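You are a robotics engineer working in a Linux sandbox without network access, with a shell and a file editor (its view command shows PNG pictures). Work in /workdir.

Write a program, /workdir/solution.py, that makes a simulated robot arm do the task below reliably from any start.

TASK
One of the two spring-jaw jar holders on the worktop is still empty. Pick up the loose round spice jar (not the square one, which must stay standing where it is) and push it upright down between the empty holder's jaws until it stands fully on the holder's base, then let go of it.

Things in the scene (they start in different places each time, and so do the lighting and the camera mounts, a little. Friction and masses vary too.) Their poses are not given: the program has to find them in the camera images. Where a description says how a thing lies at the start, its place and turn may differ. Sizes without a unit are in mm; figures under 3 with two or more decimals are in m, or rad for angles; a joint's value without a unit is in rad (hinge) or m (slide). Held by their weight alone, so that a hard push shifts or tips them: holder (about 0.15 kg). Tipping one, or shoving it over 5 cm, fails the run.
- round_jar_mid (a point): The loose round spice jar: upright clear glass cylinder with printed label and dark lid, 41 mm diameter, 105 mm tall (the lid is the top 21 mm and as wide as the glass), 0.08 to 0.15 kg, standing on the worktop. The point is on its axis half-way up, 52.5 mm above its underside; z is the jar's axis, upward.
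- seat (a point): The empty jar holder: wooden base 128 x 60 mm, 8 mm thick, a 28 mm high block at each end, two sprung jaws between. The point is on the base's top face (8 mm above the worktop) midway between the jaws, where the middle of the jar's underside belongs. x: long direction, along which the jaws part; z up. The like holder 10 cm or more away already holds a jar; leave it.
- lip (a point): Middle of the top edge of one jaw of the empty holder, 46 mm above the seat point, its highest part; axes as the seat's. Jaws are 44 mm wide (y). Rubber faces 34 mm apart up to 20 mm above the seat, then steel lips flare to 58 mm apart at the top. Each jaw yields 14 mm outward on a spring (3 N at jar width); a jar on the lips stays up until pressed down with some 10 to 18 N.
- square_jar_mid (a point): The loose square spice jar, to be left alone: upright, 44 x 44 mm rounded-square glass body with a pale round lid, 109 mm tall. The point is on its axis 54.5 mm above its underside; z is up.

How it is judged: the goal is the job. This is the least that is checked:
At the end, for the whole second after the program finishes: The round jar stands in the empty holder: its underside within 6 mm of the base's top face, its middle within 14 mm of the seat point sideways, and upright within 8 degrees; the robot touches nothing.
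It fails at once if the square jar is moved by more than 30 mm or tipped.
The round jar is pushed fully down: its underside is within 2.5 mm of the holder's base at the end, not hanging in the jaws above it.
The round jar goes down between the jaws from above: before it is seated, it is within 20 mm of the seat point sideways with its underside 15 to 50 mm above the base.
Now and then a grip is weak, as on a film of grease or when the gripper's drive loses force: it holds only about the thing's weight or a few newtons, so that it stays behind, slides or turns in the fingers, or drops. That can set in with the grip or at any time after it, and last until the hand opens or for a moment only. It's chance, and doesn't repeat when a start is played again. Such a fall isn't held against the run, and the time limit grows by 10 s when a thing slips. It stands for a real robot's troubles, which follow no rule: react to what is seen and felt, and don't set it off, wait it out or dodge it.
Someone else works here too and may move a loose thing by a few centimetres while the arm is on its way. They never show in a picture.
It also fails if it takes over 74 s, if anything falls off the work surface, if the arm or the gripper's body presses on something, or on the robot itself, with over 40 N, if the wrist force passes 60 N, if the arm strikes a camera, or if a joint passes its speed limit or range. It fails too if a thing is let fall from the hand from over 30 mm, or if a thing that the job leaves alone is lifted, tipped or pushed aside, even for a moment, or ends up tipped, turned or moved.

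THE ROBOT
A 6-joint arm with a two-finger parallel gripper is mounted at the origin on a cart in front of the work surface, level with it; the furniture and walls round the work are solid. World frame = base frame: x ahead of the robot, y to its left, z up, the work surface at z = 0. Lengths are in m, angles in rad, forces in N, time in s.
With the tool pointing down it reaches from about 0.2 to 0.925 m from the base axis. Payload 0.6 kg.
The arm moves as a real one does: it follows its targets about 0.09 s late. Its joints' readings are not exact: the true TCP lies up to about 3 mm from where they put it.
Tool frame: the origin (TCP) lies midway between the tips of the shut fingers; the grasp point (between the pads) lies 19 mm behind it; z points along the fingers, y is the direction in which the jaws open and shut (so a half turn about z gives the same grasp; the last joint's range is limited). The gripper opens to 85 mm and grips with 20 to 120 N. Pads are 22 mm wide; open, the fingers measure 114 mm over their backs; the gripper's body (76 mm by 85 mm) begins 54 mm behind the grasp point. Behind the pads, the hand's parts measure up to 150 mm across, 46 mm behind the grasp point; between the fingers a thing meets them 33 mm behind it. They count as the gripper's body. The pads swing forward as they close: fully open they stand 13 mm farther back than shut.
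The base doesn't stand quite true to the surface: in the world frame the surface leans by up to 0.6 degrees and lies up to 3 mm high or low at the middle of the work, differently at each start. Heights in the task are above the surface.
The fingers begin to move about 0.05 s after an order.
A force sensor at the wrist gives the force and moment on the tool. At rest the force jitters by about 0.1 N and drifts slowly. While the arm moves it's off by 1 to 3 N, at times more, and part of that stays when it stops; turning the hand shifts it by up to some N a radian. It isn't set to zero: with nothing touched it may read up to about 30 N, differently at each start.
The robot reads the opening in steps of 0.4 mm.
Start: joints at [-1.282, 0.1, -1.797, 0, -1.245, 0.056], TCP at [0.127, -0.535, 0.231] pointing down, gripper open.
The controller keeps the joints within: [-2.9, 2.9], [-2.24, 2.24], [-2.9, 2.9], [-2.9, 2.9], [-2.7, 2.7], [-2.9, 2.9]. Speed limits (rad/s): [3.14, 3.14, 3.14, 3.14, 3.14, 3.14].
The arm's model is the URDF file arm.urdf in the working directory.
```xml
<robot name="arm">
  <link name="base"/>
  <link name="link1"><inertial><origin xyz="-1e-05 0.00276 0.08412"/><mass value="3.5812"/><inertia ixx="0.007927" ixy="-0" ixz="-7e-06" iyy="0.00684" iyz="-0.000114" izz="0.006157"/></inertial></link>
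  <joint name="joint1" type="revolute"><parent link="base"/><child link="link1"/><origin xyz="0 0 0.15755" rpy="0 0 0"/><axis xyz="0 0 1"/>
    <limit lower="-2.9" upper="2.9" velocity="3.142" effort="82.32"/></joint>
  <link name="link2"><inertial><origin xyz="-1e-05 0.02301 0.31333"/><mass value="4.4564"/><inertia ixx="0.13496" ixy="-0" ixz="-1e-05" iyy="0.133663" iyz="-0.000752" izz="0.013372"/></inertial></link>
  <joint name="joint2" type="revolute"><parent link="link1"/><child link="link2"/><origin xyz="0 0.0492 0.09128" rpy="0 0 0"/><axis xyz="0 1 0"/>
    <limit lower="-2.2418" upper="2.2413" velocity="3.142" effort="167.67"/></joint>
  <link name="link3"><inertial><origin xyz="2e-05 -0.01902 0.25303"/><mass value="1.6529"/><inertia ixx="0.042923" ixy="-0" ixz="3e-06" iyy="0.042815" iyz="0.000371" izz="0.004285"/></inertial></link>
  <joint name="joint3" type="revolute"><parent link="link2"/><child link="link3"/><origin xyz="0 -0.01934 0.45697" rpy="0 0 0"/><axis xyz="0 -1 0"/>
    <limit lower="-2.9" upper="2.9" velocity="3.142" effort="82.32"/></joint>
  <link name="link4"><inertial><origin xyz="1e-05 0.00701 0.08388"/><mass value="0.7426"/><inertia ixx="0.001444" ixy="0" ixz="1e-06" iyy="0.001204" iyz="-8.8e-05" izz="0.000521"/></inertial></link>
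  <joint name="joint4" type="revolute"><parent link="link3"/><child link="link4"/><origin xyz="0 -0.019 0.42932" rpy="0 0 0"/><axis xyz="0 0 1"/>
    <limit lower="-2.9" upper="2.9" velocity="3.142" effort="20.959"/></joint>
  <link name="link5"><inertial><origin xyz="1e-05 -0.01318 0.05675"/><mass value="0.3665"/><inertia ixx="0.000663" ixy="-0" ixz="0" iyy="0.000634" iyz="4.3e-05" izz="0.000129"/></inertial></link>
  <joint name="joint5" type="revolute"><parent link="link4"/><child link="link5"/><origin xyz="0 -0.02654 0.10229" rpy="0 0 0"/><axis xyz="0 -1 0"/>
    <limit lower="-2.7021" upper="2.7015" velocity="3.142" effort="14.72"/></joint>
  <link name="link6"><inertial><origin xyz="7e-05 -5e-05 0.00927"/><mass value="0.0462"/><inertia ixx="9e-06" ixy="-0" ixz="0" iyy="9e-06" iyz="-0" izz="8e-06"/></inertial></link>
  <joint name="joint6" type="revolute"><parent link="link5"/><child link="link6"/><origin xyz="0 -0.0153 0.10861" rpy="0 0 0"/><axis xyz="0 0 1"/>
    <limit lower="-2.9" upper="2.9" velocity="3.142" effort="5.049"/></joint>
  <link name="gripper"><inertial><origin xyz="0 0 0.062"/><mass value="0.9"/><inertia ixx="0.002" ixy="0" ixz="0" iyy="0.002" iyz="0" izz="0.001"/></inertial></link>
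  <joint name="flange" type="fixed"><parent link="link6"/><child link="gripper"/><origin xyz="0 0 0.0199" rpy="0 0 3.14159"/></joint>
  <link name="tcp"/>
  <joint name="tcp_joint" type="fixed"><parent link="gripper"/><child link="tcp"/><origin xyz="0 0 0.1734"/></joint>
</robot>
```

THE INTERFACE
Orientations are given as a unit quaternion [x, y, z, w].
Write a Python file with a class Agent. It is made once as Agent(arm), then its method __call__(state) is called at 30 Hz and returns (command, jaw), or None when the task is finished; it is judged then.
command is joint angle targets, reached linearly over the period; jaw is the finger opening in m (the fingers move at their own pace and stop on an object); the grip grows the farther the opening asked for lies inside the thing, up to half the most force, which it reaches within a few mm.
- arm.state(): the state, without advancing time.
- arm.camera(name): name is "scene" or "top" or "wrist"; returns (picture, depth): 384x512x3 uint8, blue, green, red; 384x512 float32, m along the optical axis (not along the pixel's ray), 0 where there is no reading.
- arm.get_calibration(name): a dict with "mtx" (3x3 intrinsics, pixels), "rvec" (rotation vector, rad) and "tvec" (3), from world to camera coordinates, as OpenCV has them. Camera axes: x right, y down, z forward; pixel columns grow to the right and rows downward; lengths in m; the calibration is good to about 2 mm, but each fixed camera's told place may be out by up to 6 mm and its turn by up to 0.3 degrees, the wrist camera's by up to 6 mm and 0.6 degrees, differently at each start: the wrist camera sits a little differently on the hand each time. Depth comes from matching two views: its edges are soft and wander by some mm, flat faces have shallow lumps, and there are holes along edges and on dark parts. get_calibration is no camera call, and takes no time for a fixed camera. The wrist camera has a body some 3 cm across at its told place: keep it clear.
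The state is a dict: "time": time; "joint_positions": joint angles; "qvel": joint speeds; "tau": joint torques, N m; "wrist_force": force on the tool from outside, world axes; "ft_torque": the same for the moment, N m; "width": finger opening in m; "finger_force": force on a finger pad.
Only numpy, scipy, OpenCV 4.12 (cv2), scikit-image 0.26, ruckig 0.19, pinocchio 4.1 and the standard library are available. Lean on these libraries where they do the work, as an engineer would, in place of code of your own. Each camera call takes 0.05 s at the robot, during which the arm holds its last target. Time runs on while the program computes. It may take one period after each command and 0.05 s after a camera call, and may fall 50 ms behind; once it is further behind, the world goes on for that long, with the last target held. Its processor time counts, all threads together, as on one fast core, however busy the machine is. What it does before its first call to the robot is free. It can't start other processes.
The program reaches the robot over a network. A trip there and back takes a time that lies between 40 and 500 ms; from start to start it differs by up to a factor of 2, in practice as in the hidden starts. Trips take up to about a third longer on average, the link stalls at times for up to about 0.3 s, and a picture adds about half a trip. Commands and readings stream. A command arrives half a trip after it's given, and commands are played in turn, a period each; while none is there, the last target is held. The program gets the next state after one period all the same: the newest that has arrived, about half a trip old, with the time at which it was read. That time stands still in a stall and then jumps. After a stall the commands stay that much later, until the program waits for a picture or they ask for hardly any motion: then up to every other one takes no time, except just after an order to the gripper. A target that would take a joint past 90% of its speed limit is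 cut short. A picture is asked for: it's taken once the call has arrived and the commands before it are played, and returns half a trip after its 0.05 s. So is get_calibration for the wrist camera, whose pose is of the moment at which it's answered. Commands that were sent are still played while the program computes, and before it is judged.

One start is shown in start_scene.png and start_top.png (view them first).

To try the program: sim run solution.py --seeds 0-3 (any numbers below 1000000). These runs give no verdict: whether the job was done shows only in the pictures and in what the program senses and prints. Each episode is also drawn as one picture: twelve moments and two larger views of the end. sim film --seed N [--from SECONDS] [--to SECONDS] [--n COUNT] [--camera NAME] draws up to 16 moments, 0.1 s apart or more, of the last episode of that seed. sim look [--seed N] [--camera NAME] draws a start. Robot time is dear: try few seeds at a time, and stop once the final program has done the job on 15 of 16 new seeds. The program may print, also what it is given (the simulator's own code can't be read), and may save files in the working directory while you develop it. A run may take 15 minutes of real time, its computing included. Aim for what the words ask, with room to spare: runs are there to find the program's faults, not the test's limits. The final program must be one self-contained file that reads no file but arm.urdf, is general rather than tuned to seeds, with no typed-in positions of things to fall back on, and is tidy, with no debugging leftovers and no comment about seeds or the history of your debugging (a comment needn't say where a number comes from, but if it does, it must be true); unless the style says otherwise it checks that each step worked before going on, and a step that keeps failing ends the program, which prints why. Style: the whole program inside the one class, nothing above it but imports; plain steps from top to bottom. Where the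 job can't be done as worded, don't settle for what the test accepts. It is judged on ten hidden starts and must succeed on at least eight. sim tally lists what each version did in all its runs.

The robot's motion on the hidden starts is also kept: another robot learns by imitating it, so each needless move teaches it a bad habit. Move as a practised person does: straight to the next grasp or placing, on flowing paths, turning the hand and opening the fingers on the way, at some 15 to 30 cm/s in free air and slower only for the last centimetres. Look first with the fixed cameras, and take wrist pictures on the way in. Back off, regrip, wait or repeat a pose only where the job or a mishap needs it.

View /workdir/start_scene.png

View /workdir/start_top.png

```bash
cd /workdir; ls -la; cat arm.urdf | head -50; sim --help; sim run --help; sim look --help; nproc; python3 -V
```

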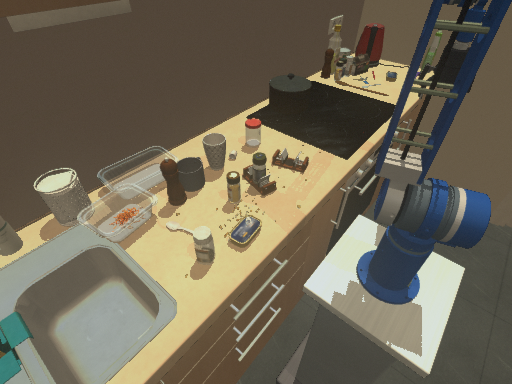

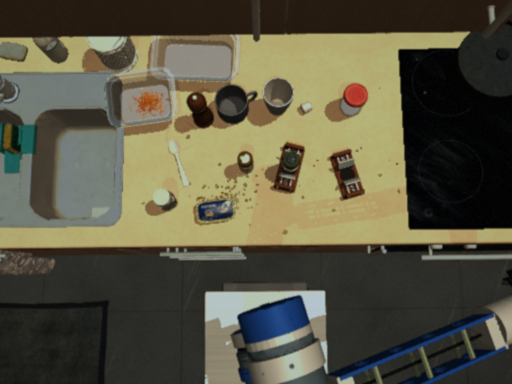

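```text
total 548
drwxr-xr-x  3 agent agent   4096 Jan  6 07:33 .
drwxr-xr-x 23 root  root    4096 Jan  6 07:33 ..
-rw-r--r--  1 agent agent   3026 Jan  1  1970 arm.urdf
drwxr-xr-x  2 agent agent   4096 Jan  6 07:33 pics
-rw-r--r--  1 agent agent 279408 Jan  1  1970 start_scene.png
-rw-r--r--  1 agent agent 261514 Jan  1  1970 start_top.png
<robot name="arm">
  <link name="base"/>
  <link name="link1"><inertial><origin xyz="-1e-05 0.00276 0.08412"/><mass value="3.5812"/><inertia ixx="0.007927" ixy="-0" ixz="-7e-06" iyy="0.00684" iyz="-0.000114" izz="0.006157"/></inertial></link>
  <joint name="joint1" type="revolute"><parent link="base"/><child link="link1"/><origin xyz="0 0 0.15755" rpy="0 0 0"/><axis xyz="0 0 1"/>
    <limit lower="-2.9" upper="2.9" velocity="3.142" effort="82.32"/></joint>
  <link name="link2"><inertial><origin xyz="-1e-05 0.02301 0.31333"/><mass value="4.4564"/><inertia ixx="0.13496" ixy="-0" ixz="-1e-05" iyy="0.133663" iyz="-0.000752" izz="0.013372"/></inertial></link>
  <joint name="joint2" type="revolute"><parent link="link1"/><child link="link2"/><origin xyz="0 0.0492 0.09128" rpy="0 0 0"/><axis xyz="0 1 0"/>
    <limit lower="-2.2418" upper="2.2413" velocity="3.142" effort="167.67"/></joint>
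  <link name="link3"><inertial><origin xyz="2e-05 -0.01902 0.25303"/><mass value="1.6529"/><inertia ixx="0.042923" ixy="-0" ixz="3e-06" iyy="0.042815" iyz="0.000371" izz="0.004285"/></inertial></link>
  <joint name="joint3" type="revolute"><parent link="link2"/><child link="link3"/><origin xyz="0 -0.01934 0.45697" rpy="0 0 0"/><axis xyz="0 -1 0"/>
    <limit lower="-2.9" upper="2.9" velocity="3.142" effort="82.32"/></joint>
  <link name="link4"><inertial><origin xyz="1e-05 0.00701 0.08388"/><mass value="0.7426"/><inertia ixx="0.001444" ixy="0" ixz="1e-06" iyy="0.001204" iyz="-8.8e-05" izz="0.000521"/></inertial></link>
  <joint name="joint4" type="revolute"><parent link="link3"/><child link="link4"/><origin xyz="0 -0.019 0.42932" rpy="0 0 0"/><axis xyz="0 0 1"/>
    <limit lower="-2.9" upper="2.9" velocity="3.142" effort="20.959"/></joint>
  <link name="link5"><inertial><origin xyz="1e-05 -0.01318 0.05675"/><mass value="0.3665"/><inertia ixx="0.000663" ixy="-0" ixz="0" iyy="0.000634" iyz="4.3e-05" izz="0.000129"/></inertial></link>
  <joint name="joint5" type="revolute"><parent link="link4"/><child link="link5"/><origin xyz="0 -0.02654 0.10229" rpy="0 0 0"/><axis xyz="0 -1 0"/>
    <limit lower="-2.7021" upper="2.7015" velocity="3.142" effort="14.72"/></joint>
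  <link name="link6"><inertial><origin xyz="7e-05 -5e-05 0.00927"/><mass value="0.0462"/><inertia ixx="9e-06" ixy="-0" ixz="0" iyy="9e-06" iyz="-0" izz="8e-06"/></inertial></link>
  <joint name="joint6" type="revolute"><parent link="link5"/><child link="link6"/><origin xyz="0 -0.0153 0.10861" rpy="0 0 0"/><axis xyz="0 0 1"/>
    <limit lower="-2.9" upper="2.9" velocity="3.142" effort="5.049"/></joint>
  <link name="gripper"><inertial><origin xyz="0 0 0.062"/><mass value="0.9"/><inertia ixx="0.002" ixy="0" ixz="0" iyy="0.002" iyz="0" izz="0.001"/></inertial></link>
  <joint name="flange" type="fixed"><parent link="link6"/><child link="gripper"/><origin xyz="0 0 0.0199" rpy="0 0 3.14159"/></joint>
  <link name="tcp"/>
  <joint name="tcp_joint" type="fixed"><parent link="gripper"/><child link="tcp"/><origin xyz="0 0 0.1734"/></joint>
</robot>usage: sim [-h] {run,look,film,tally} ...

positional arguments:
  {run,look,film,tally}

options:
  -h, --help            show this help message and exit
usage: sim run [-h] [--seeds SEEDS] [--film] program

positional arguments:
  program

options:
  -h, --help     show this help message and exit
  --seeds SEEDS
  --film
usage: sim look [-h] [--seed SEED] [--camera CAMERA]

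options:
  -h, --help       show this help message and exit
  --seed SEED
  --camera CAMERA
4
Python 3.13.15
```

```bash
cd /workdir; mkdir -p data; cat > grab.py <<'E'
import numpy as np, pickle, time, os
class Agent:
    def __init__(s, arm): s.arm=arm
    def __call__(s, st):
        d={'st':st}
        for n in ('top','scene','wrist'):
            t0=s.arm.state()['time']
            d[n]=s.arm.camera(n); d[n+'_cal']=s.arm.get_calibration(n)
            print(n,t0,s.arm.state()['time'])
        k=len(os.listdir('data'))
        pickle.dump(d,open('data/g%d_%d.pkl'%(k,int(d['top'][0].sum())%100000),'wb'))
        print(k,int(d['top'][0].sum())%100000,st, d['wrist_cal'],d['top_cal'],d['scene_cal'])
        return None
E
sim run grab.py --seeds 0-1; ls data pics; sim look --seed 2; sim look --seed 2 --camera wrist
```

```text
seed 0: ran (2.93 s)
  peaks (forces smoothed over 0.04 s; joint_speed as a share of its limit): {'wrist_N': 0.03, 'joint_speed': 0.0}
  printed:
    top 0.0 0.2667
    scene 0.2667 0.7667
    wrist 0.7667 1.475
    0 67378 {'time': 0.0, 'joint_positions': array([-1.28160247e+00,  9.98117300e-02, -1.79842444e+00,  6.57702605e-05,
           -1.24475186e+00,  5.63891289e-02]), 'qvel': array([ 1.26397363e-03, -9.61879598e-04, -2.32577713e-03, -1.29725362e-03,
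           -3.16130454e-03, -1.97025986e-05]), 'tau': array([-2.38197659e-02, -1.89868809e+01,  1.40169575e+01, -4.68643224e-01,
            1.94652214e-02,  6.72494228e-03]), 'wrist_force': array([  8.59633684,  16.73636241, -28.04707029]), 'ft_torque': array([ 0.58397691, -0.02453255,  0.1648641 ]), 'finger_force': 0.0, 'width': 0.085562} {'mtx': array([[335.16800075,   0.        , 252.2835585 ],
           [  0.        , 335.16800075, 192.88353223],
           [  0.        ,   0.        ,   1.        ]]), 'rvec': array([-0.35868048,  3.05554173,  0.44286886]), 'tvec': array([-0.00828843,  0.48995689,  0.53463762])} {'mtx': array([[511.18579601,   0.        , 261.56858948],
           [  0.        , 511.18579601, 191.33208771],
           [  0.        ,   0.        ,   1.        ]]), 'rvec': array([ 2.12978416, -2.12487395,  0.1848959 ]), 'tvec': array([0.02998603, 0.43493957, 1.30844454])} {'mtx': array([[283.21194542,   0.        , 255.55649011],
           [  0.        , 283.21194542, 190.4323861 ],
           [  0.        ,   0.        ,   1.        ]]), 'rvec': array([ 0.84726111, -2.49618183,  1.09794874]), 'tvec': array([0.31371687, 0.20877954, 0.69219843])}
seed 1: ran (3.95 s)
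  peaks (forces smoothed over 0.04 s; joint_speed as a share of its limit): {'wrist_N': 0.02, 'joint_speed': 0.0}
  printed:
    top 0.0 0.4917
    scene 0.4917 1.1667
    wrist 1.1667 2.3917
    1 73158 {'time': 0.0, 'joint_positions': array([-1.28160605e+00,  1.00326846e-01, -1.79711761e+00,  5.50655479e-05,
           -1.24475160e+00,  5.64024524e-02]), 'qvel': array([-0.00065429,  0.00050017, -0.00253281, -0.00017869,  0.00353998,
            0.0021901 ]), 'tau': array([ 1.51950699e-01, -1.69962760e+01,  1.48304861e+01, -4.47973223e-01,
            3.40340824e-02,  1.56289308e-02]), 'wrist_force': array([  2.55150042, -15.80253887,  -7.22819573]), 'ft_torque': array([ 0.04411489, -0.01745902,  0.06098577]), 'finger_force': 0.0, 'width': 0.085562} {'mtx': array([[335.16800075,   0.        , 252.2835585 ],
           [  0.        , 335.16800075, 192.88353223],
           [  0.        ,   0.        ,   1.        ]]), 'rvec': array([-0.35871478,  3.05584692,  0.44166563]), 'tvec': array([-0.00824968,  0.49074263,  0.53481738])} {'mtx': array([[511.18579601,   0.        , 261.56858948],
           [  0.        , 511.18579601, 191.33208771],
           [  0.        ,   0.        ,   1.        ]]), 'rvec': array([ 2.12902618, -2.16930353,  0.1616006 ]), 'tvec': array([0.02156295, 0.40145775, 1.31507107])} {'mtx': array([[283.21194542,   0.        , 255.55649011],
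           [  0.        , 283.21194542, 190.4323861 ],
           [  0.        ,   0.        ,   1.        ]]), 'rvec': array([ 0.93522512, -2.46511184,  1.09515719]), 'tvec': array([0.3503994 , 0.22445519, 0.68605122])}
2 run
data:
g0_67378.pkl
g1_73158.pkl

pics:
picture: /workdir/pics/look_1.png
picture: /workdir/pics/look_2.png
```

View /workdir/pics/look_1.png

View /workdir/pics/look_2.png

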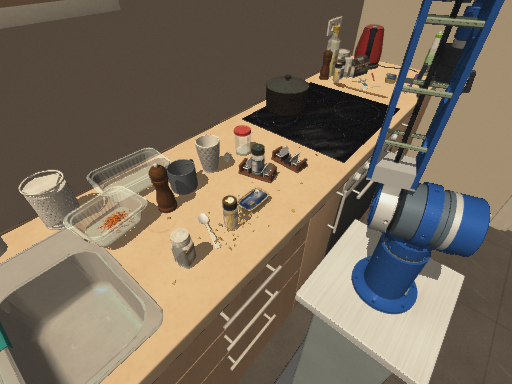

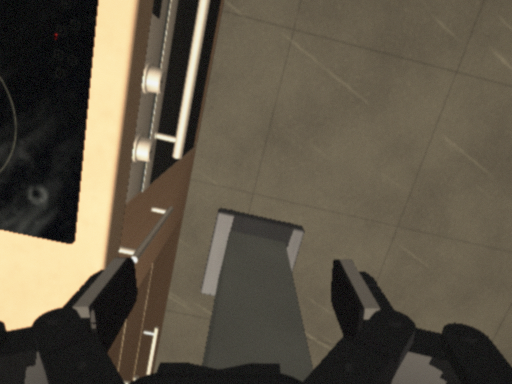

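```bash
cd /workdir; cat > viz.py <<'E'
import numpy as np, cv2, pickle, sys, glob
def cloud(dep,cal):
    K=cal['mtx'];R=cv2.Rodrigues(np.array(cal['rvec']))[0];t=np.array(cal['tvec']).ravel()
    v,u=np.mgrid[:dep.shape[0],:dep.shape[1]]
    P=np.stack([(u-K[0,2])/K[0,0]*dep,(v-K[1,2])/K[1,1]*dep,dep],-1)
    return (P-t)@R
def hm(P,dep,lo=-.01,hi=.13):
    im=cv2.applyColorMap(np.clip((P[...,2]-lo)/(hi-lo)*255,0,255).astype(np.uint8),cv2.COLORMAP_TURBO); im[dep==0]=0
    return im
if __name__=='__main__':
  for f in sys.argv[1:]:
    d=pickle.load(open(f,'rb'))
    rows=[]
    for n,(x0,x1,y0,y1) in (('top',(130,400,70,250)),('scene',(140,320,130,250+0))):
        im,dep=d[n];P=cloud(dep,d[n+'_cal'])
        R=cv2.Rodrigues(d[n+'_cal']['rvec'])[0]; print(n,-R.T@d[n+'_cal']['tvec'])
        if n=='scene': x0,x1,y0,y1=130,340,130,270
        rows.append(np.hstack([cv2.resize(a[y0:y1,x0:x1],(945,630),interpolation=cv2.INTER_NEAREST if i else cv2.INTER_CUBIC) for i,a in enumerate((im,hm(P,dep)))]))
    cv2.imwrite('pics/v_'+f.split('/')[-1].split('_')[0]+'.png',np.vstack(rows))
E
python3 viz.py data/*.pkl
```

View /workdir/pics/v_g0.png

View /workdir/pics/v_g1.png

```text
top [0.19789993 0.02607182 1.36464449]
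scene [0.00486489 0.47907269 0.62578872]
top [0.20868579 0.02372026 1.35901905]
scene [0.02609935 0.50127519 0.62599373]
```

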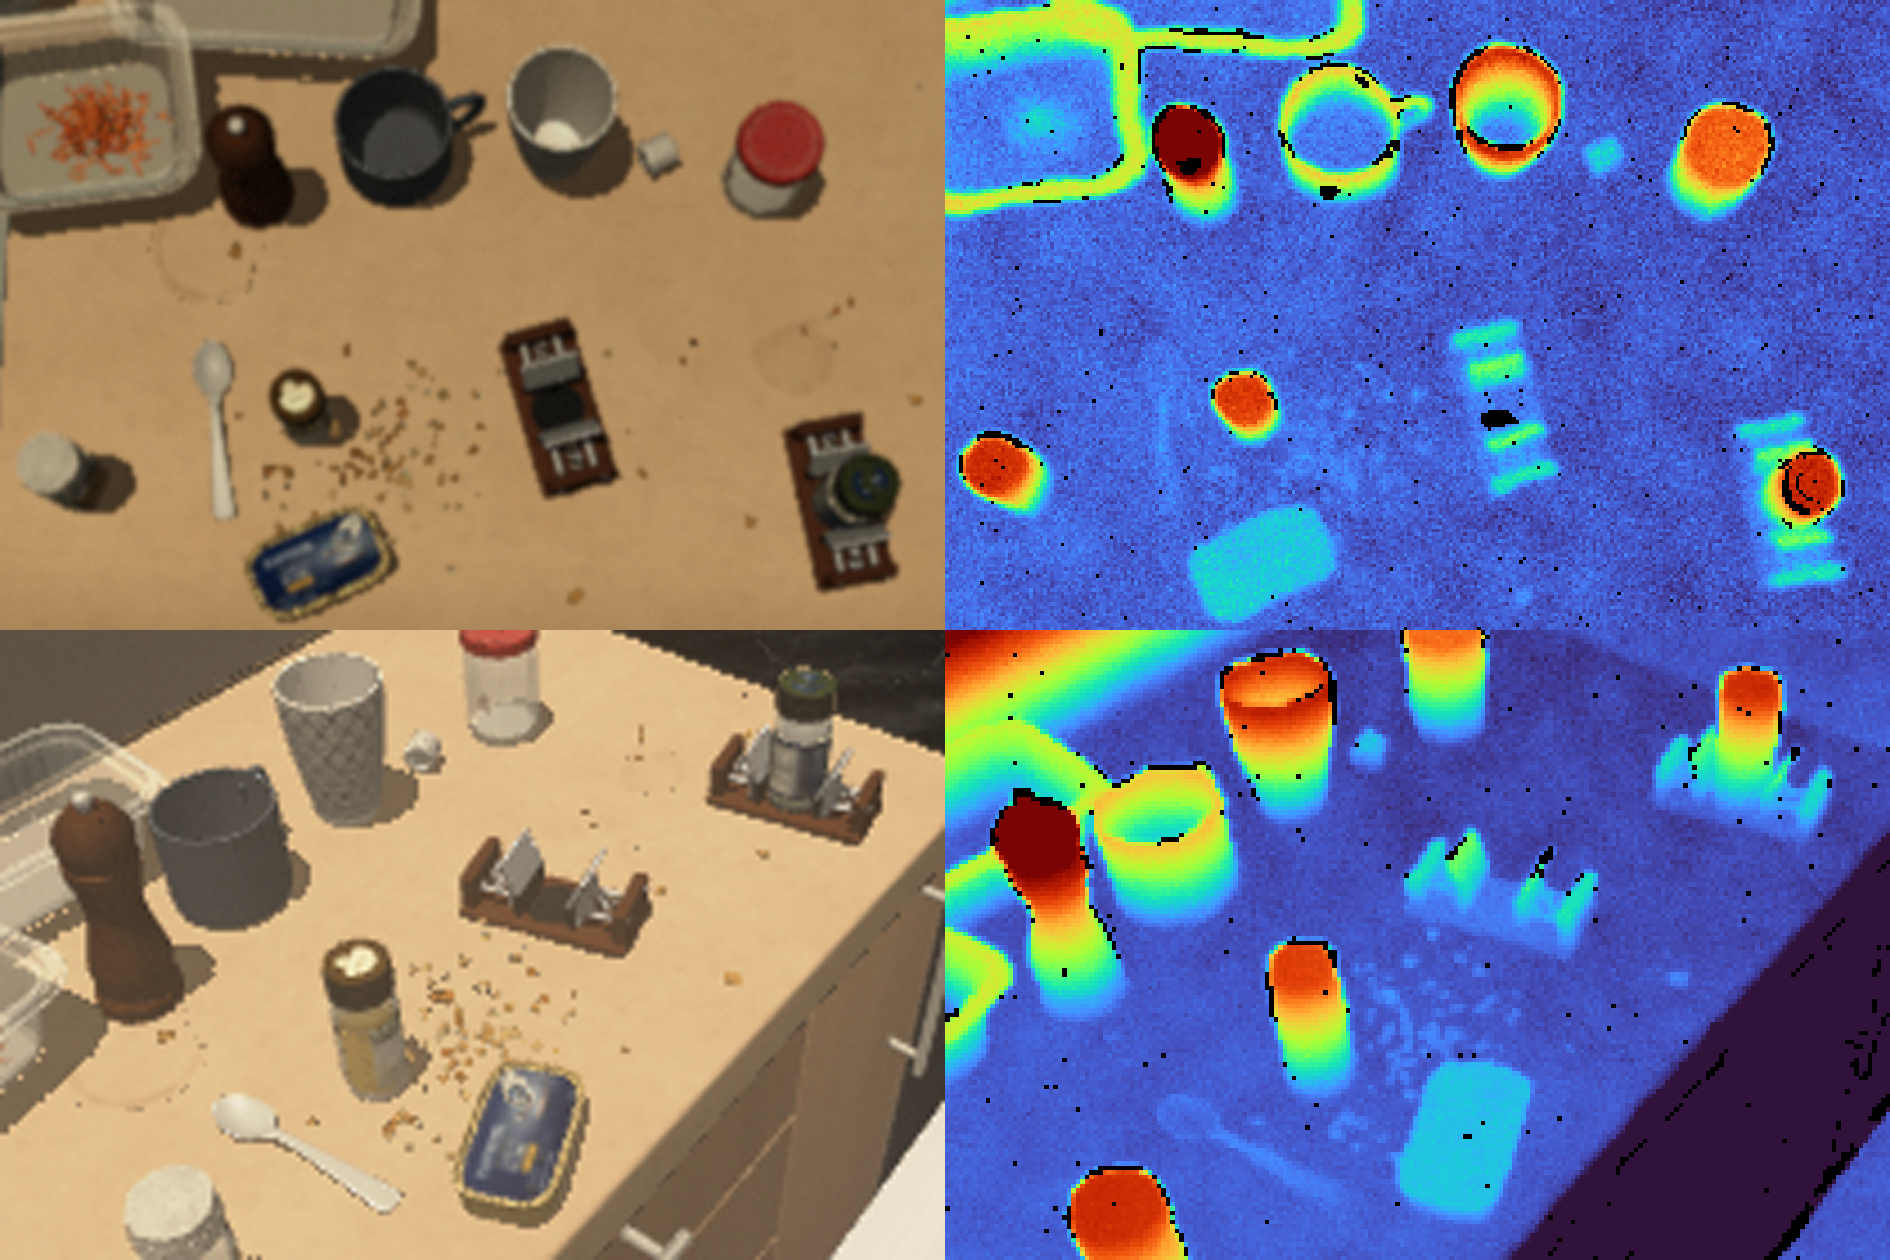

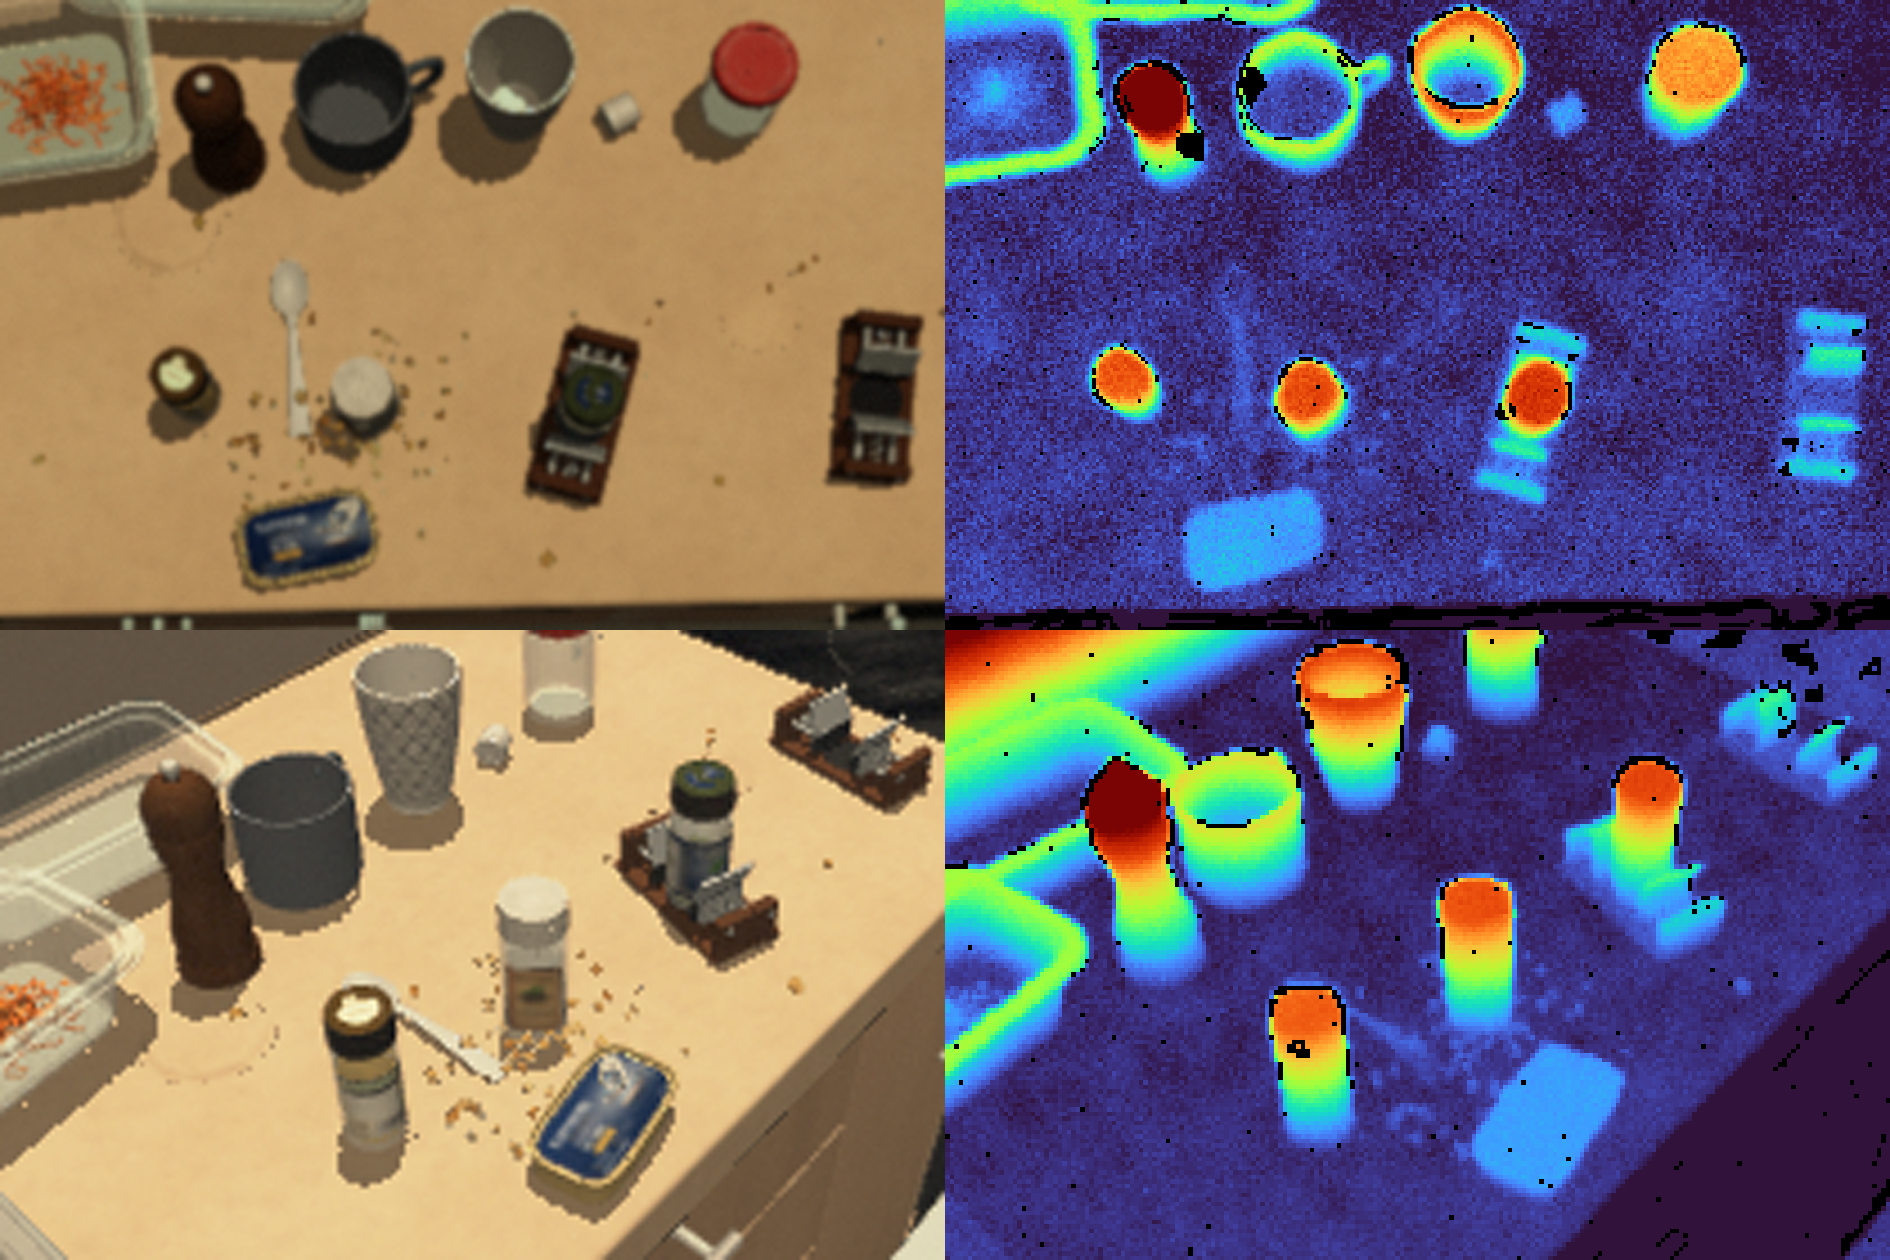

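```bash
cd /workdir; cat > k.py <<'E'
import numpy as np, cv2, pickle, glob, pinocchio as pin
np.set_printoptions(precision=4,suppress=True)
m=pin.buildModelFromUrdf('arm.urdf');D=m.createData();f=m.getFrameId('tcp')
for g in sorted(glob.glob('data/g*')):
    d=pickle.load(open(g,'rb'));pin.framesForwardKinematics(m,D,d['st']['joint_positions']);T=D.oMf[f].homogeneous
    c=d['wrist_cal'];E=np.eye(4);E[:3,:3]=cv2.Rodrigues(c['rvec'])[0];E[:3,3]=c['tvec']
    print(T);print(np.linalg.inv(T)@np.linalg.inv(E))
    import viz
    im,dep=d['wrist'];P=viz.cloud(dep,c);Pt=(P-T[:3,3])@T[:3,:3]
    print(dep[dep>0].min())
    cv2.imwrite('pics/w.png',cv2.resize(np.hstack([im,viz.hm(Pt,dep,-.1,.02)]),None,fx=1.7,fy=1.7))
E
python3 k.py; for s in 3 4 5 6 7 8 9 10 11 12 13 14; do sim look --seed $s --camera top; done; python3 -c "
import cv2,numpy as np
a=[cv2.resize(cv2.imread('pics/look_%d.png'%i)[60:260,110:430],None,fx=2,fy=2,interpolation=cv2.INTER_CUBIC) for i in range(3,15)]
cv2.imwrite('pics/m.png',np.vstack([np.hstack(a[i:i+3]) for i in range(0,12,3)]))"
```

View /workdir/pics/m.png

View /workdir/pics/w.png

```text
[[ 0.2307 -0.973  -0.0003  0.1267]
 [-0.973  -0.2307  0.0014 -0.5345]
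 [-0.0014  0.     -1.      0.2306]
 [ 0.      0.      0.      1.    ]]
[[ 0.0009 -0.9592 -0.2826  0.072 ]
 [ 1.      0.0009  0.0002  0.0078]
 [ 0.0001 -0.2826  0.9592 -0.143 ]
 [ 0.      0.      0.      1.    ]]
0.06876954
[[ 0.2307 -0.973  -0.0001  0.1269]
 [-0.973  -0.2307  0.0006 -0.5351]
 [-0.0006 -0.     -1.      0.231 ]
 [ 0.      0.      0.      1.    ]]
[[ 0.0009 -0.9593 -0.2826  0.072 ]
 [ 1.      0.0009  0.0002  0.0078]
 [ 0.0001 -0.2826  0.9593 -0.143 ]
 [ 0.      0.      0.      1.    ]]
0.06800045
picture: /workdir/pics/look_3.png
picture: /workdir/pics/look_4.png
picture: /workdir/pics/look_5.png
picture: /workdir/pics/look_6.png
picture: /workdir/pics/look_7.png
picture: /workdir/pics/look_8.png
picture: /workdir/pics/look_9.png
picture: /workdir/pics/look_10.png
picture: /workdir/pics/look_11.png
picture: /workdir/pics/look_12.png
picture: /workdir/pics/look_13.png
picture: /workdir/pics/look_14.png
```

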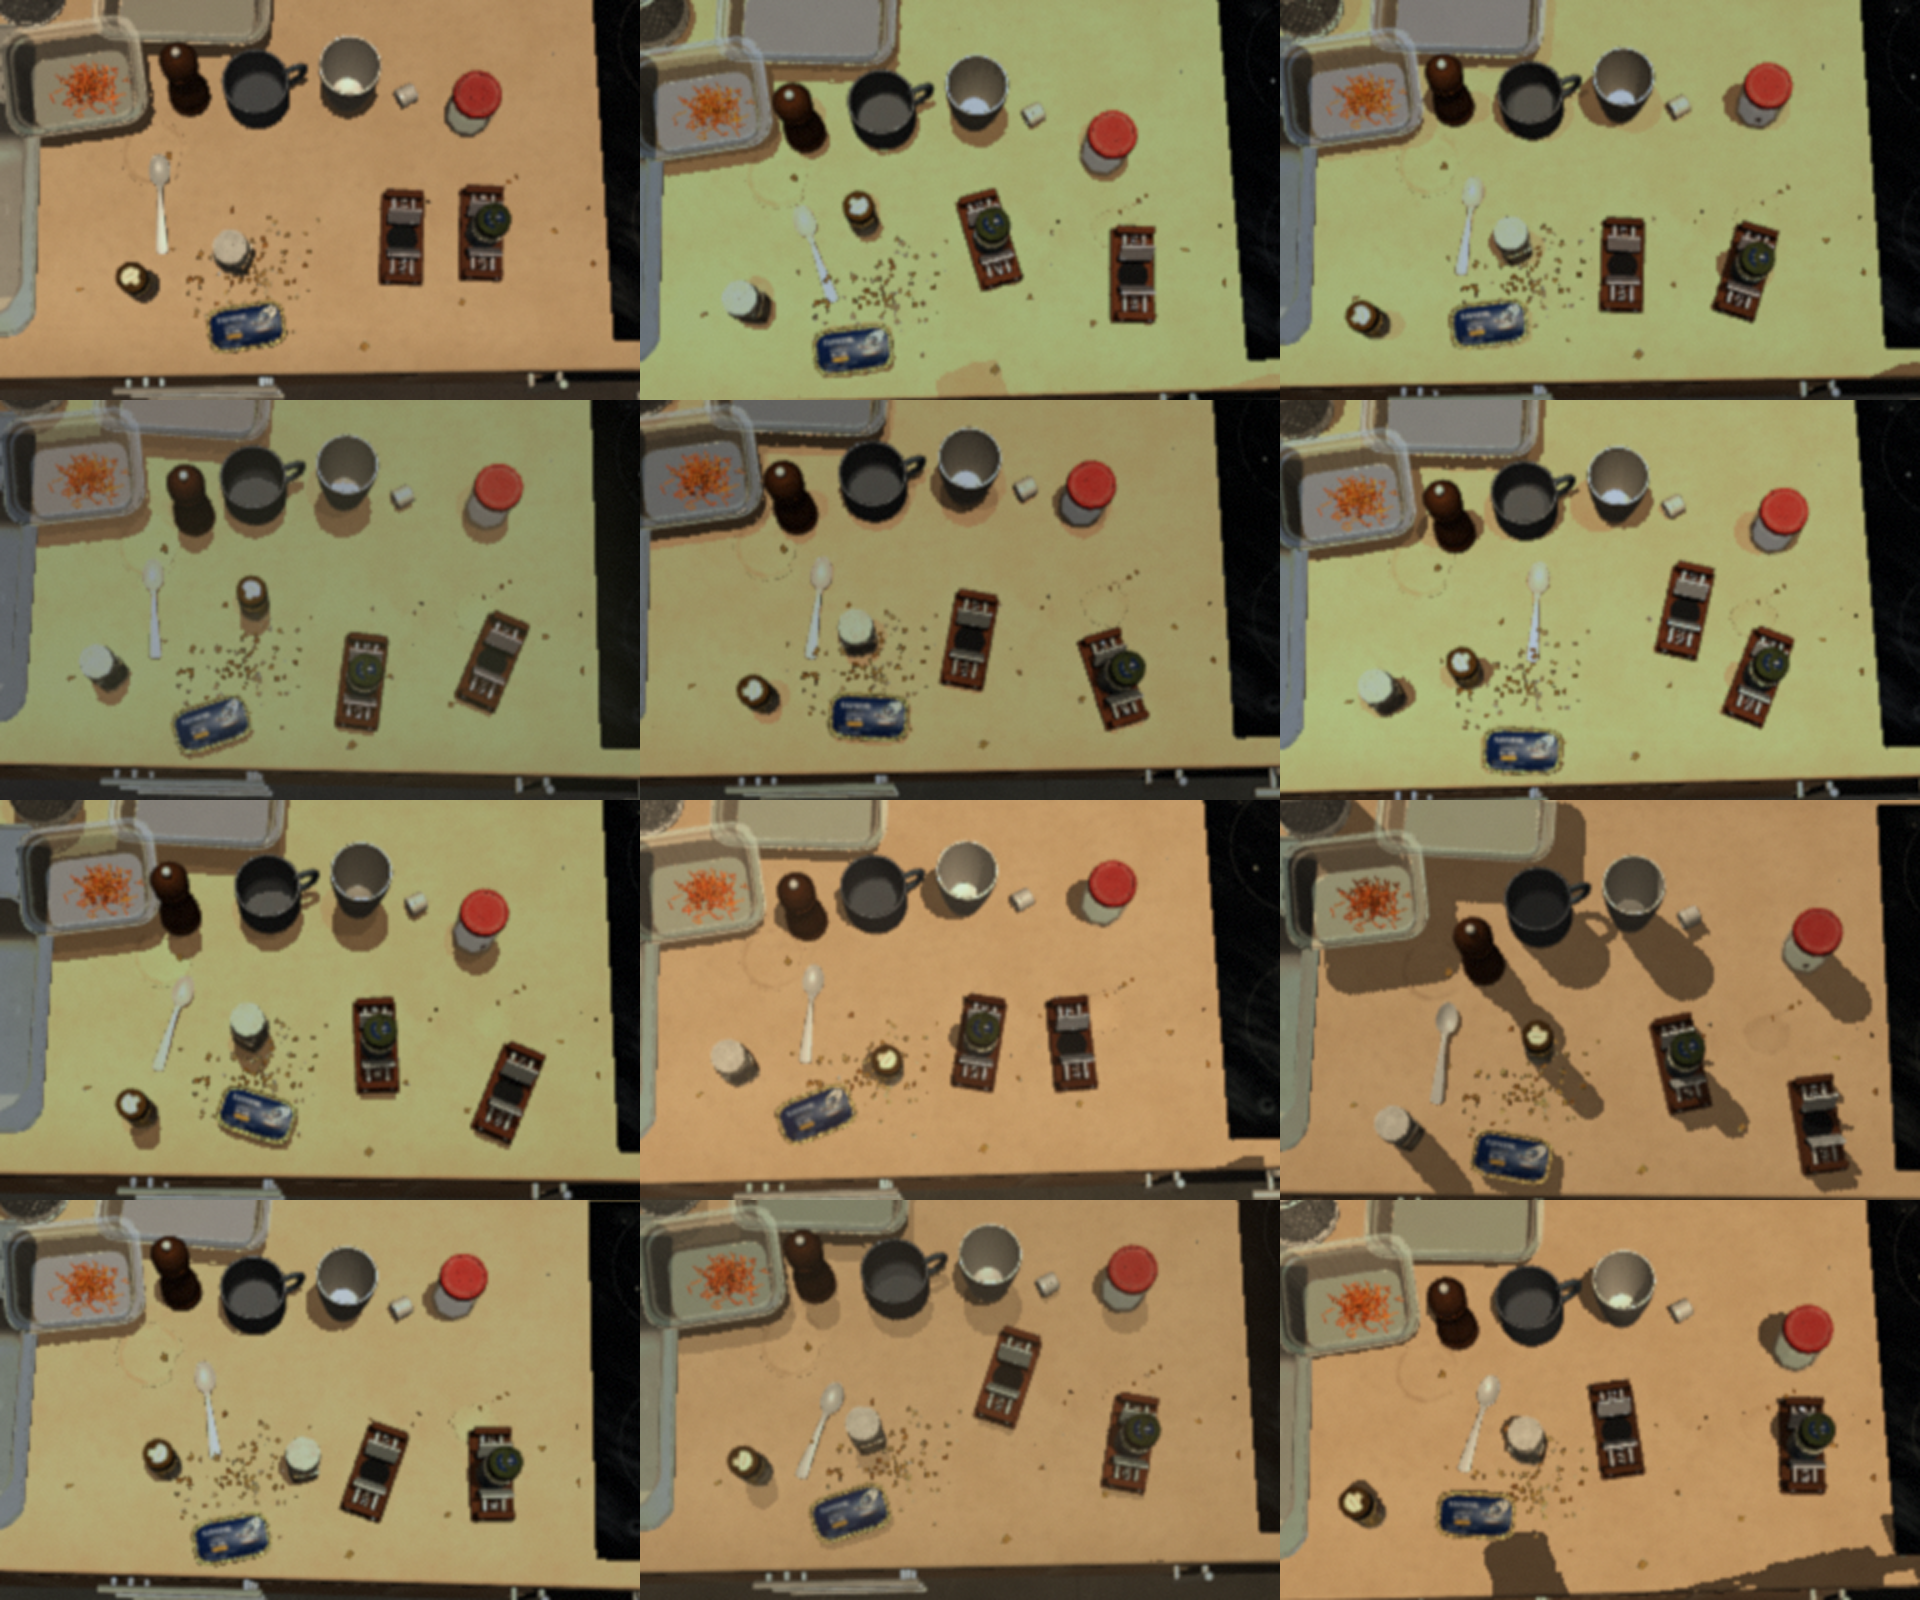

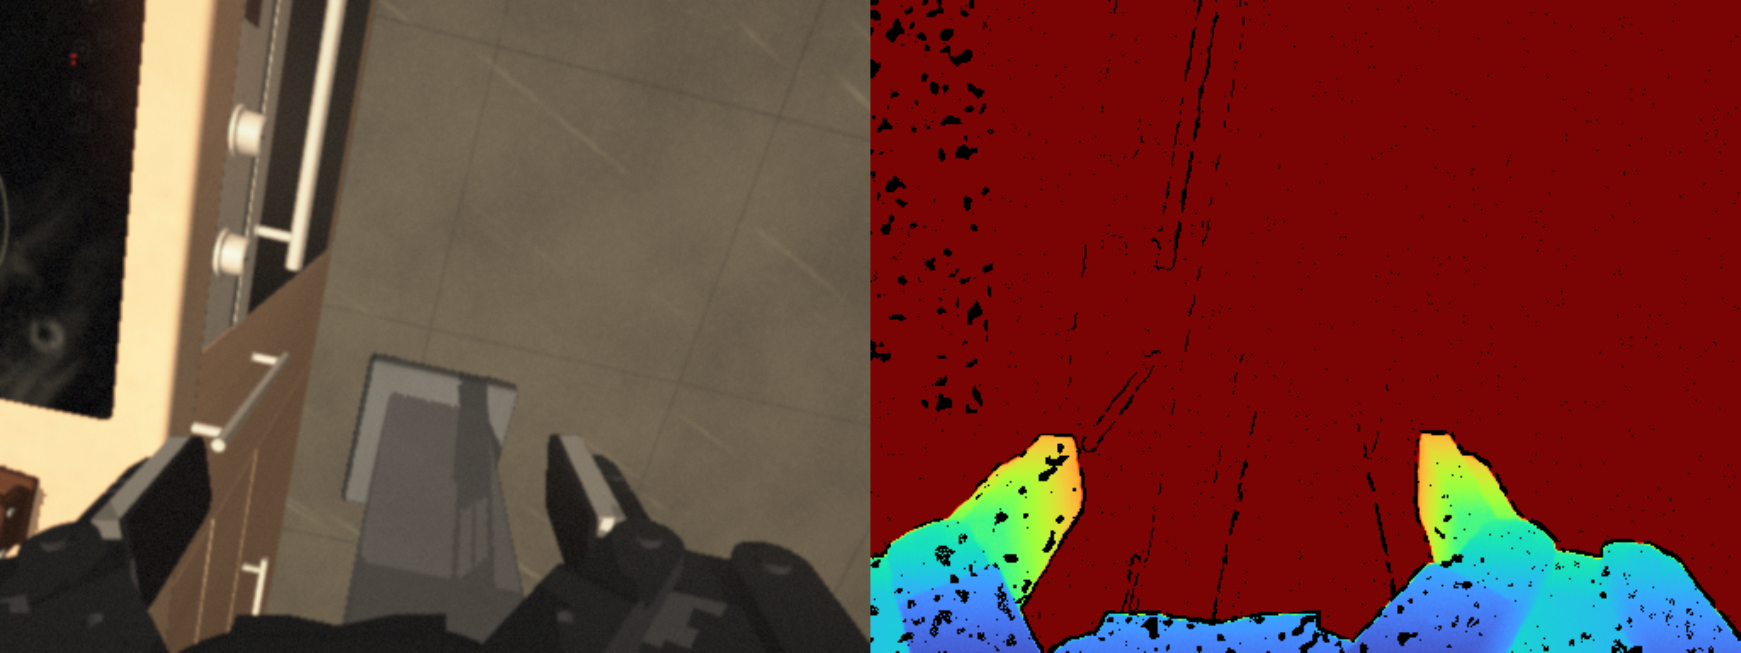

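```bash
cd /workdir; cat > t.py <<'E'
import numpy as np,pickle,glob,viz,cv2
from scipy import ndimage as ni
np.set_printoptions(precision=4,suppress=True)
for g in sorted(glob.glob('data/g*')):
    d=pickle.load(open(g,'rb'));im,dep=d['top'];P=viz.cloud(dep,d['top_cal'])
    m=(dep>0)&(abs(P[...,2])<.015)&(P[...,0]>.3)&(P[...,0]<.65)&(abs(P[...,1])<.3)
    for i in range(3):
        c=np.linalg.lstsq(np.c_[P[m][:,:2],np.ones(m.sum())],P[m][:,2],rcond=None)[0]
        H=P[...,2]-P[...,:2]@c[:2]-c[2]; m&=abs(H)<.005
    print(c,H[m].std())
    for lo,hi in((.09,.3),(.02,.06)):
      L,n=ni.label((dep>0)&(H>lo)&(H<hi)&(P[...,0]>.3)&(P[...,0]<.75)&(abs(P[...,1])<.35))
      for i in range(1,n+1):
        k=L==i
        if k.sum()>40: print(lo,k.sum(),P[k].mean(0),np.percentile(H[k],[50,90]).round(4),np.median(im[k],0))
E
python3 t.py
```

```text
[-0.0016  0.0077  0.0056] 0.002437277769204444
0.09 179 [ 0.6913 -0.0447  0.1053] [0.1014 0.11  ] [67. 84. 92.]
0.09 306 [0.6186 0.1862 0.1478] [0.1503 0.1595] [10. 22. 42.]
0.09 401 [ 0.634  -0.2039  0.1004] [0.0975 0.1013] [ 34.  44. 140.]
0.09 85 [ 0.6308 -0.0386  0.1062] [0.1017 0.1108] [40. 49. 54.]
0.09 172 [0.4416 0.1478 0.108 ] [0.1026 0.1068] [43.5 73.  92.5]
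0.09 228 [0.3918 0.3224 0.1113] [0.1053 0.1086] [127. 156. 170.]
0.09 183 [ 0.3816 -0.2563  0.1136] [0.1119 0.1155] [22. 38. 35.]
0.02 498 [0.7027 0.2833 0.0504] [0.0455 0.058 ] [ 84. 110. 126.]
0.02 144 [0.7319 0.166  0.0511] [0.0482 0.0582] [ 88. 111. 123.]
0.02 256 [0.6862 0.072  0.0449] [0.0402 0.0556] [22. 24. 24.]
0.02 192 [ 0.6821 -0.046   0.0445] [0.0406 0.0563] [ 76.   94.  103.5]
0.02 48 [0.6785 0.3205 0.0304] [0.0227 0.0272] [ 21.  60. 142.]
0.02 122 [0.6135 0.1817 0.0464] [0.0412 0.056 ] [ 5. 11. 22.]
0.02 50 [ 0.6523 -0.1212  0.0285] [0.0245 0.0294] [121.  147.  161.5]
0.02 51 [0.6295 0.1141 0.0469] [0.0398 0.0582] [25. 26. 28.]
0.02 128 [ 0.616  -0.1931  0.0433] [0.0409 0.0568] [ 84.  108.5 121.5]
0.02 84 [0.6234 0.0608 0.0448] [0.0401 0.0567] [20. 21. 21.]
0.02 43 [ 0.6365 -0.0393  0.0435] [0.04   0.0568] [35. 43. 47.]
0.02 43 [0.6193 0.2537 0.0502] [0.0461 0.0584] [ 78. 102. 116.]
0.02 46 [0.607  0.3152 0.0542] [0.0493 0.0593] [ 84. 107. 120.]
0.02 86 [ 0.5064 -0.028   0.0343] [0.0304 0.0356] [15.5 29.  55. ]
0.02 134 [ 0.4788 -0.0359  0.0405] [0.0369 0.047 ] [65.5 76.  81. ]
0.02 54 [0.4315 0.1446 0.0457] [0.0379 0.0571] [39.  53.5 63.5]
0.02 75 [ 0.4361 -0.2435  0.032 ] [0.0298 0.0345] [17. 30. 55.]
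0.02 87 [ 0.4269 -0.049   0.0389] [0.0354 0.0464] [70. 81. 86.]
0.02 262 [ 0.3782 -0.2507  0.0416] [0.0393 0.0506] [65. 75. 80.]
0.02 85 [ 0.3986 -0.0559  0.0334] [0.0296 0.0351] [15. 30. 57.]
0.02 65 [0.3816 0.3109 0.046 ] [0.0375 0.053 ] [20. 32. 43.]
0.02 593 [0.3336 0.1398 0.0295] [0.0231 0.0265] [61. 70. 65.]
0.02 98 [ 0.3251 -0.2673  0.0319] [0.0295 0.0348] [17. 31. 56.]
[-0.0103  0.0024  0.001 ] 0.002386357363358744
0.09 281 [ 0.6623 -0.0337  0.095 ] [0.1013 0.1092] [50. 64. 71.]
0.09 390 [ 0.6565 -0.2052  0.0903] [0.0965 0.1001] [ 35.5  47.  154. ]
0.09 333 [0.6193 0.189  0.1379] [0.1483 0.1611] [ 9. 22. 43.]
0.09 178 [0.4307 0.2168 0.1009] [0.1044 0.1092] [39.5 71.  89.5]
0.09 222 [0.4165 0.0849 0.1022] [0.107  0.1115] [129. 164. 180.]
0.09 252 [ 0.4113 -0.0788  0.1075] [0.1132 0.1172] [22. 41. 38.]
0.02 72 [0.7339 0.1284 0.0389] [0.0468 0.0578] [107. 141. 143.]
0.02 66 [0.724  0.1082 0.0397] [0.0474 0.0588] [ 82.5 110.  117. ]
0.02 70 [0.7357 0.227  0.0387] [0.0453 0.0579] [112. 146. 147.]
0.02 390 [0.6954 0.3009 0.0371] [0.0443 0.0573] [ 76. 104. 118.]
0.02 102 [0.7175 0.2159 0.0381] [0.047  0.0581] [ 83.5 110.  118.5]
0.02 378 [0.6554 0.0797 0.0349] [0.0404 0.0559] [18. 20. 20.]
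0.02 180 [ 0.6761 -0.0356  0.035 ] [0.0416 0.0577] [53. 68. 75.]
0.02 59 [0.6715 0.3292 0.0204] [0.0247 0.0301] [ 21.  63. 147.]
0.02 132 [ 0.6377 -0.1986  0.034 ] [0.0394 0.0579] [ 90. 118. 121.]
0.02 110 [0.6146 0.2806 0.0403] [0.0467 0.0585] [ 86.5 115.5 127. ]
0.02 44 [ 0.628  -0.0314  0.0322] [0.0353 0.0526] [30. 39. 44.]
0.02 92 [0.6038 0.1936 0.0359] [0.0419 0.0541] [ 4. 10. 19.]
0.02 94 [ 0.4766 -0.3087  0.023 ] [0.0281 0.0336] [15.5 28.5 56. ]
0.02 166 [ 0.4587 -0.0926  0.0292] [0.031  0.0476] [31.5 49.  67. ]
0.02 138 [ 0.4463 -0.3091  0.0306] [0.035  0.0459] [54. 65. 68.]
0.02 49 [0.4195 0.2102 0.0366] [0.0381 0.056 ] [29. 49. 62.]
0.02 55 [0.402  0.0778 0.0366] [0.0396 0.0555] [33. 50. 64.]
0.02 82 [ 0.3975 -0.3001  0.0307] [0.0352 0.045 ] [63.5 76.5 81. ]
0.02 125 [ 0.3866 -0.0716  0.0344] [0.0388 0.0487] [41. 51. 57.]
0.02 100 [ 0.365  -0.2955  0.0265] [0.0304 0.0369] [16.  30.5 58. ]
0.02 95 [ 0.3567 -0.0636  0.0262] [0.0289 0.0354] [16. 30. 59.]
0.02 422 [0.3242 0.1365 0.0215] [0.0231 0.0269] [64.  66.5 63.5]
```

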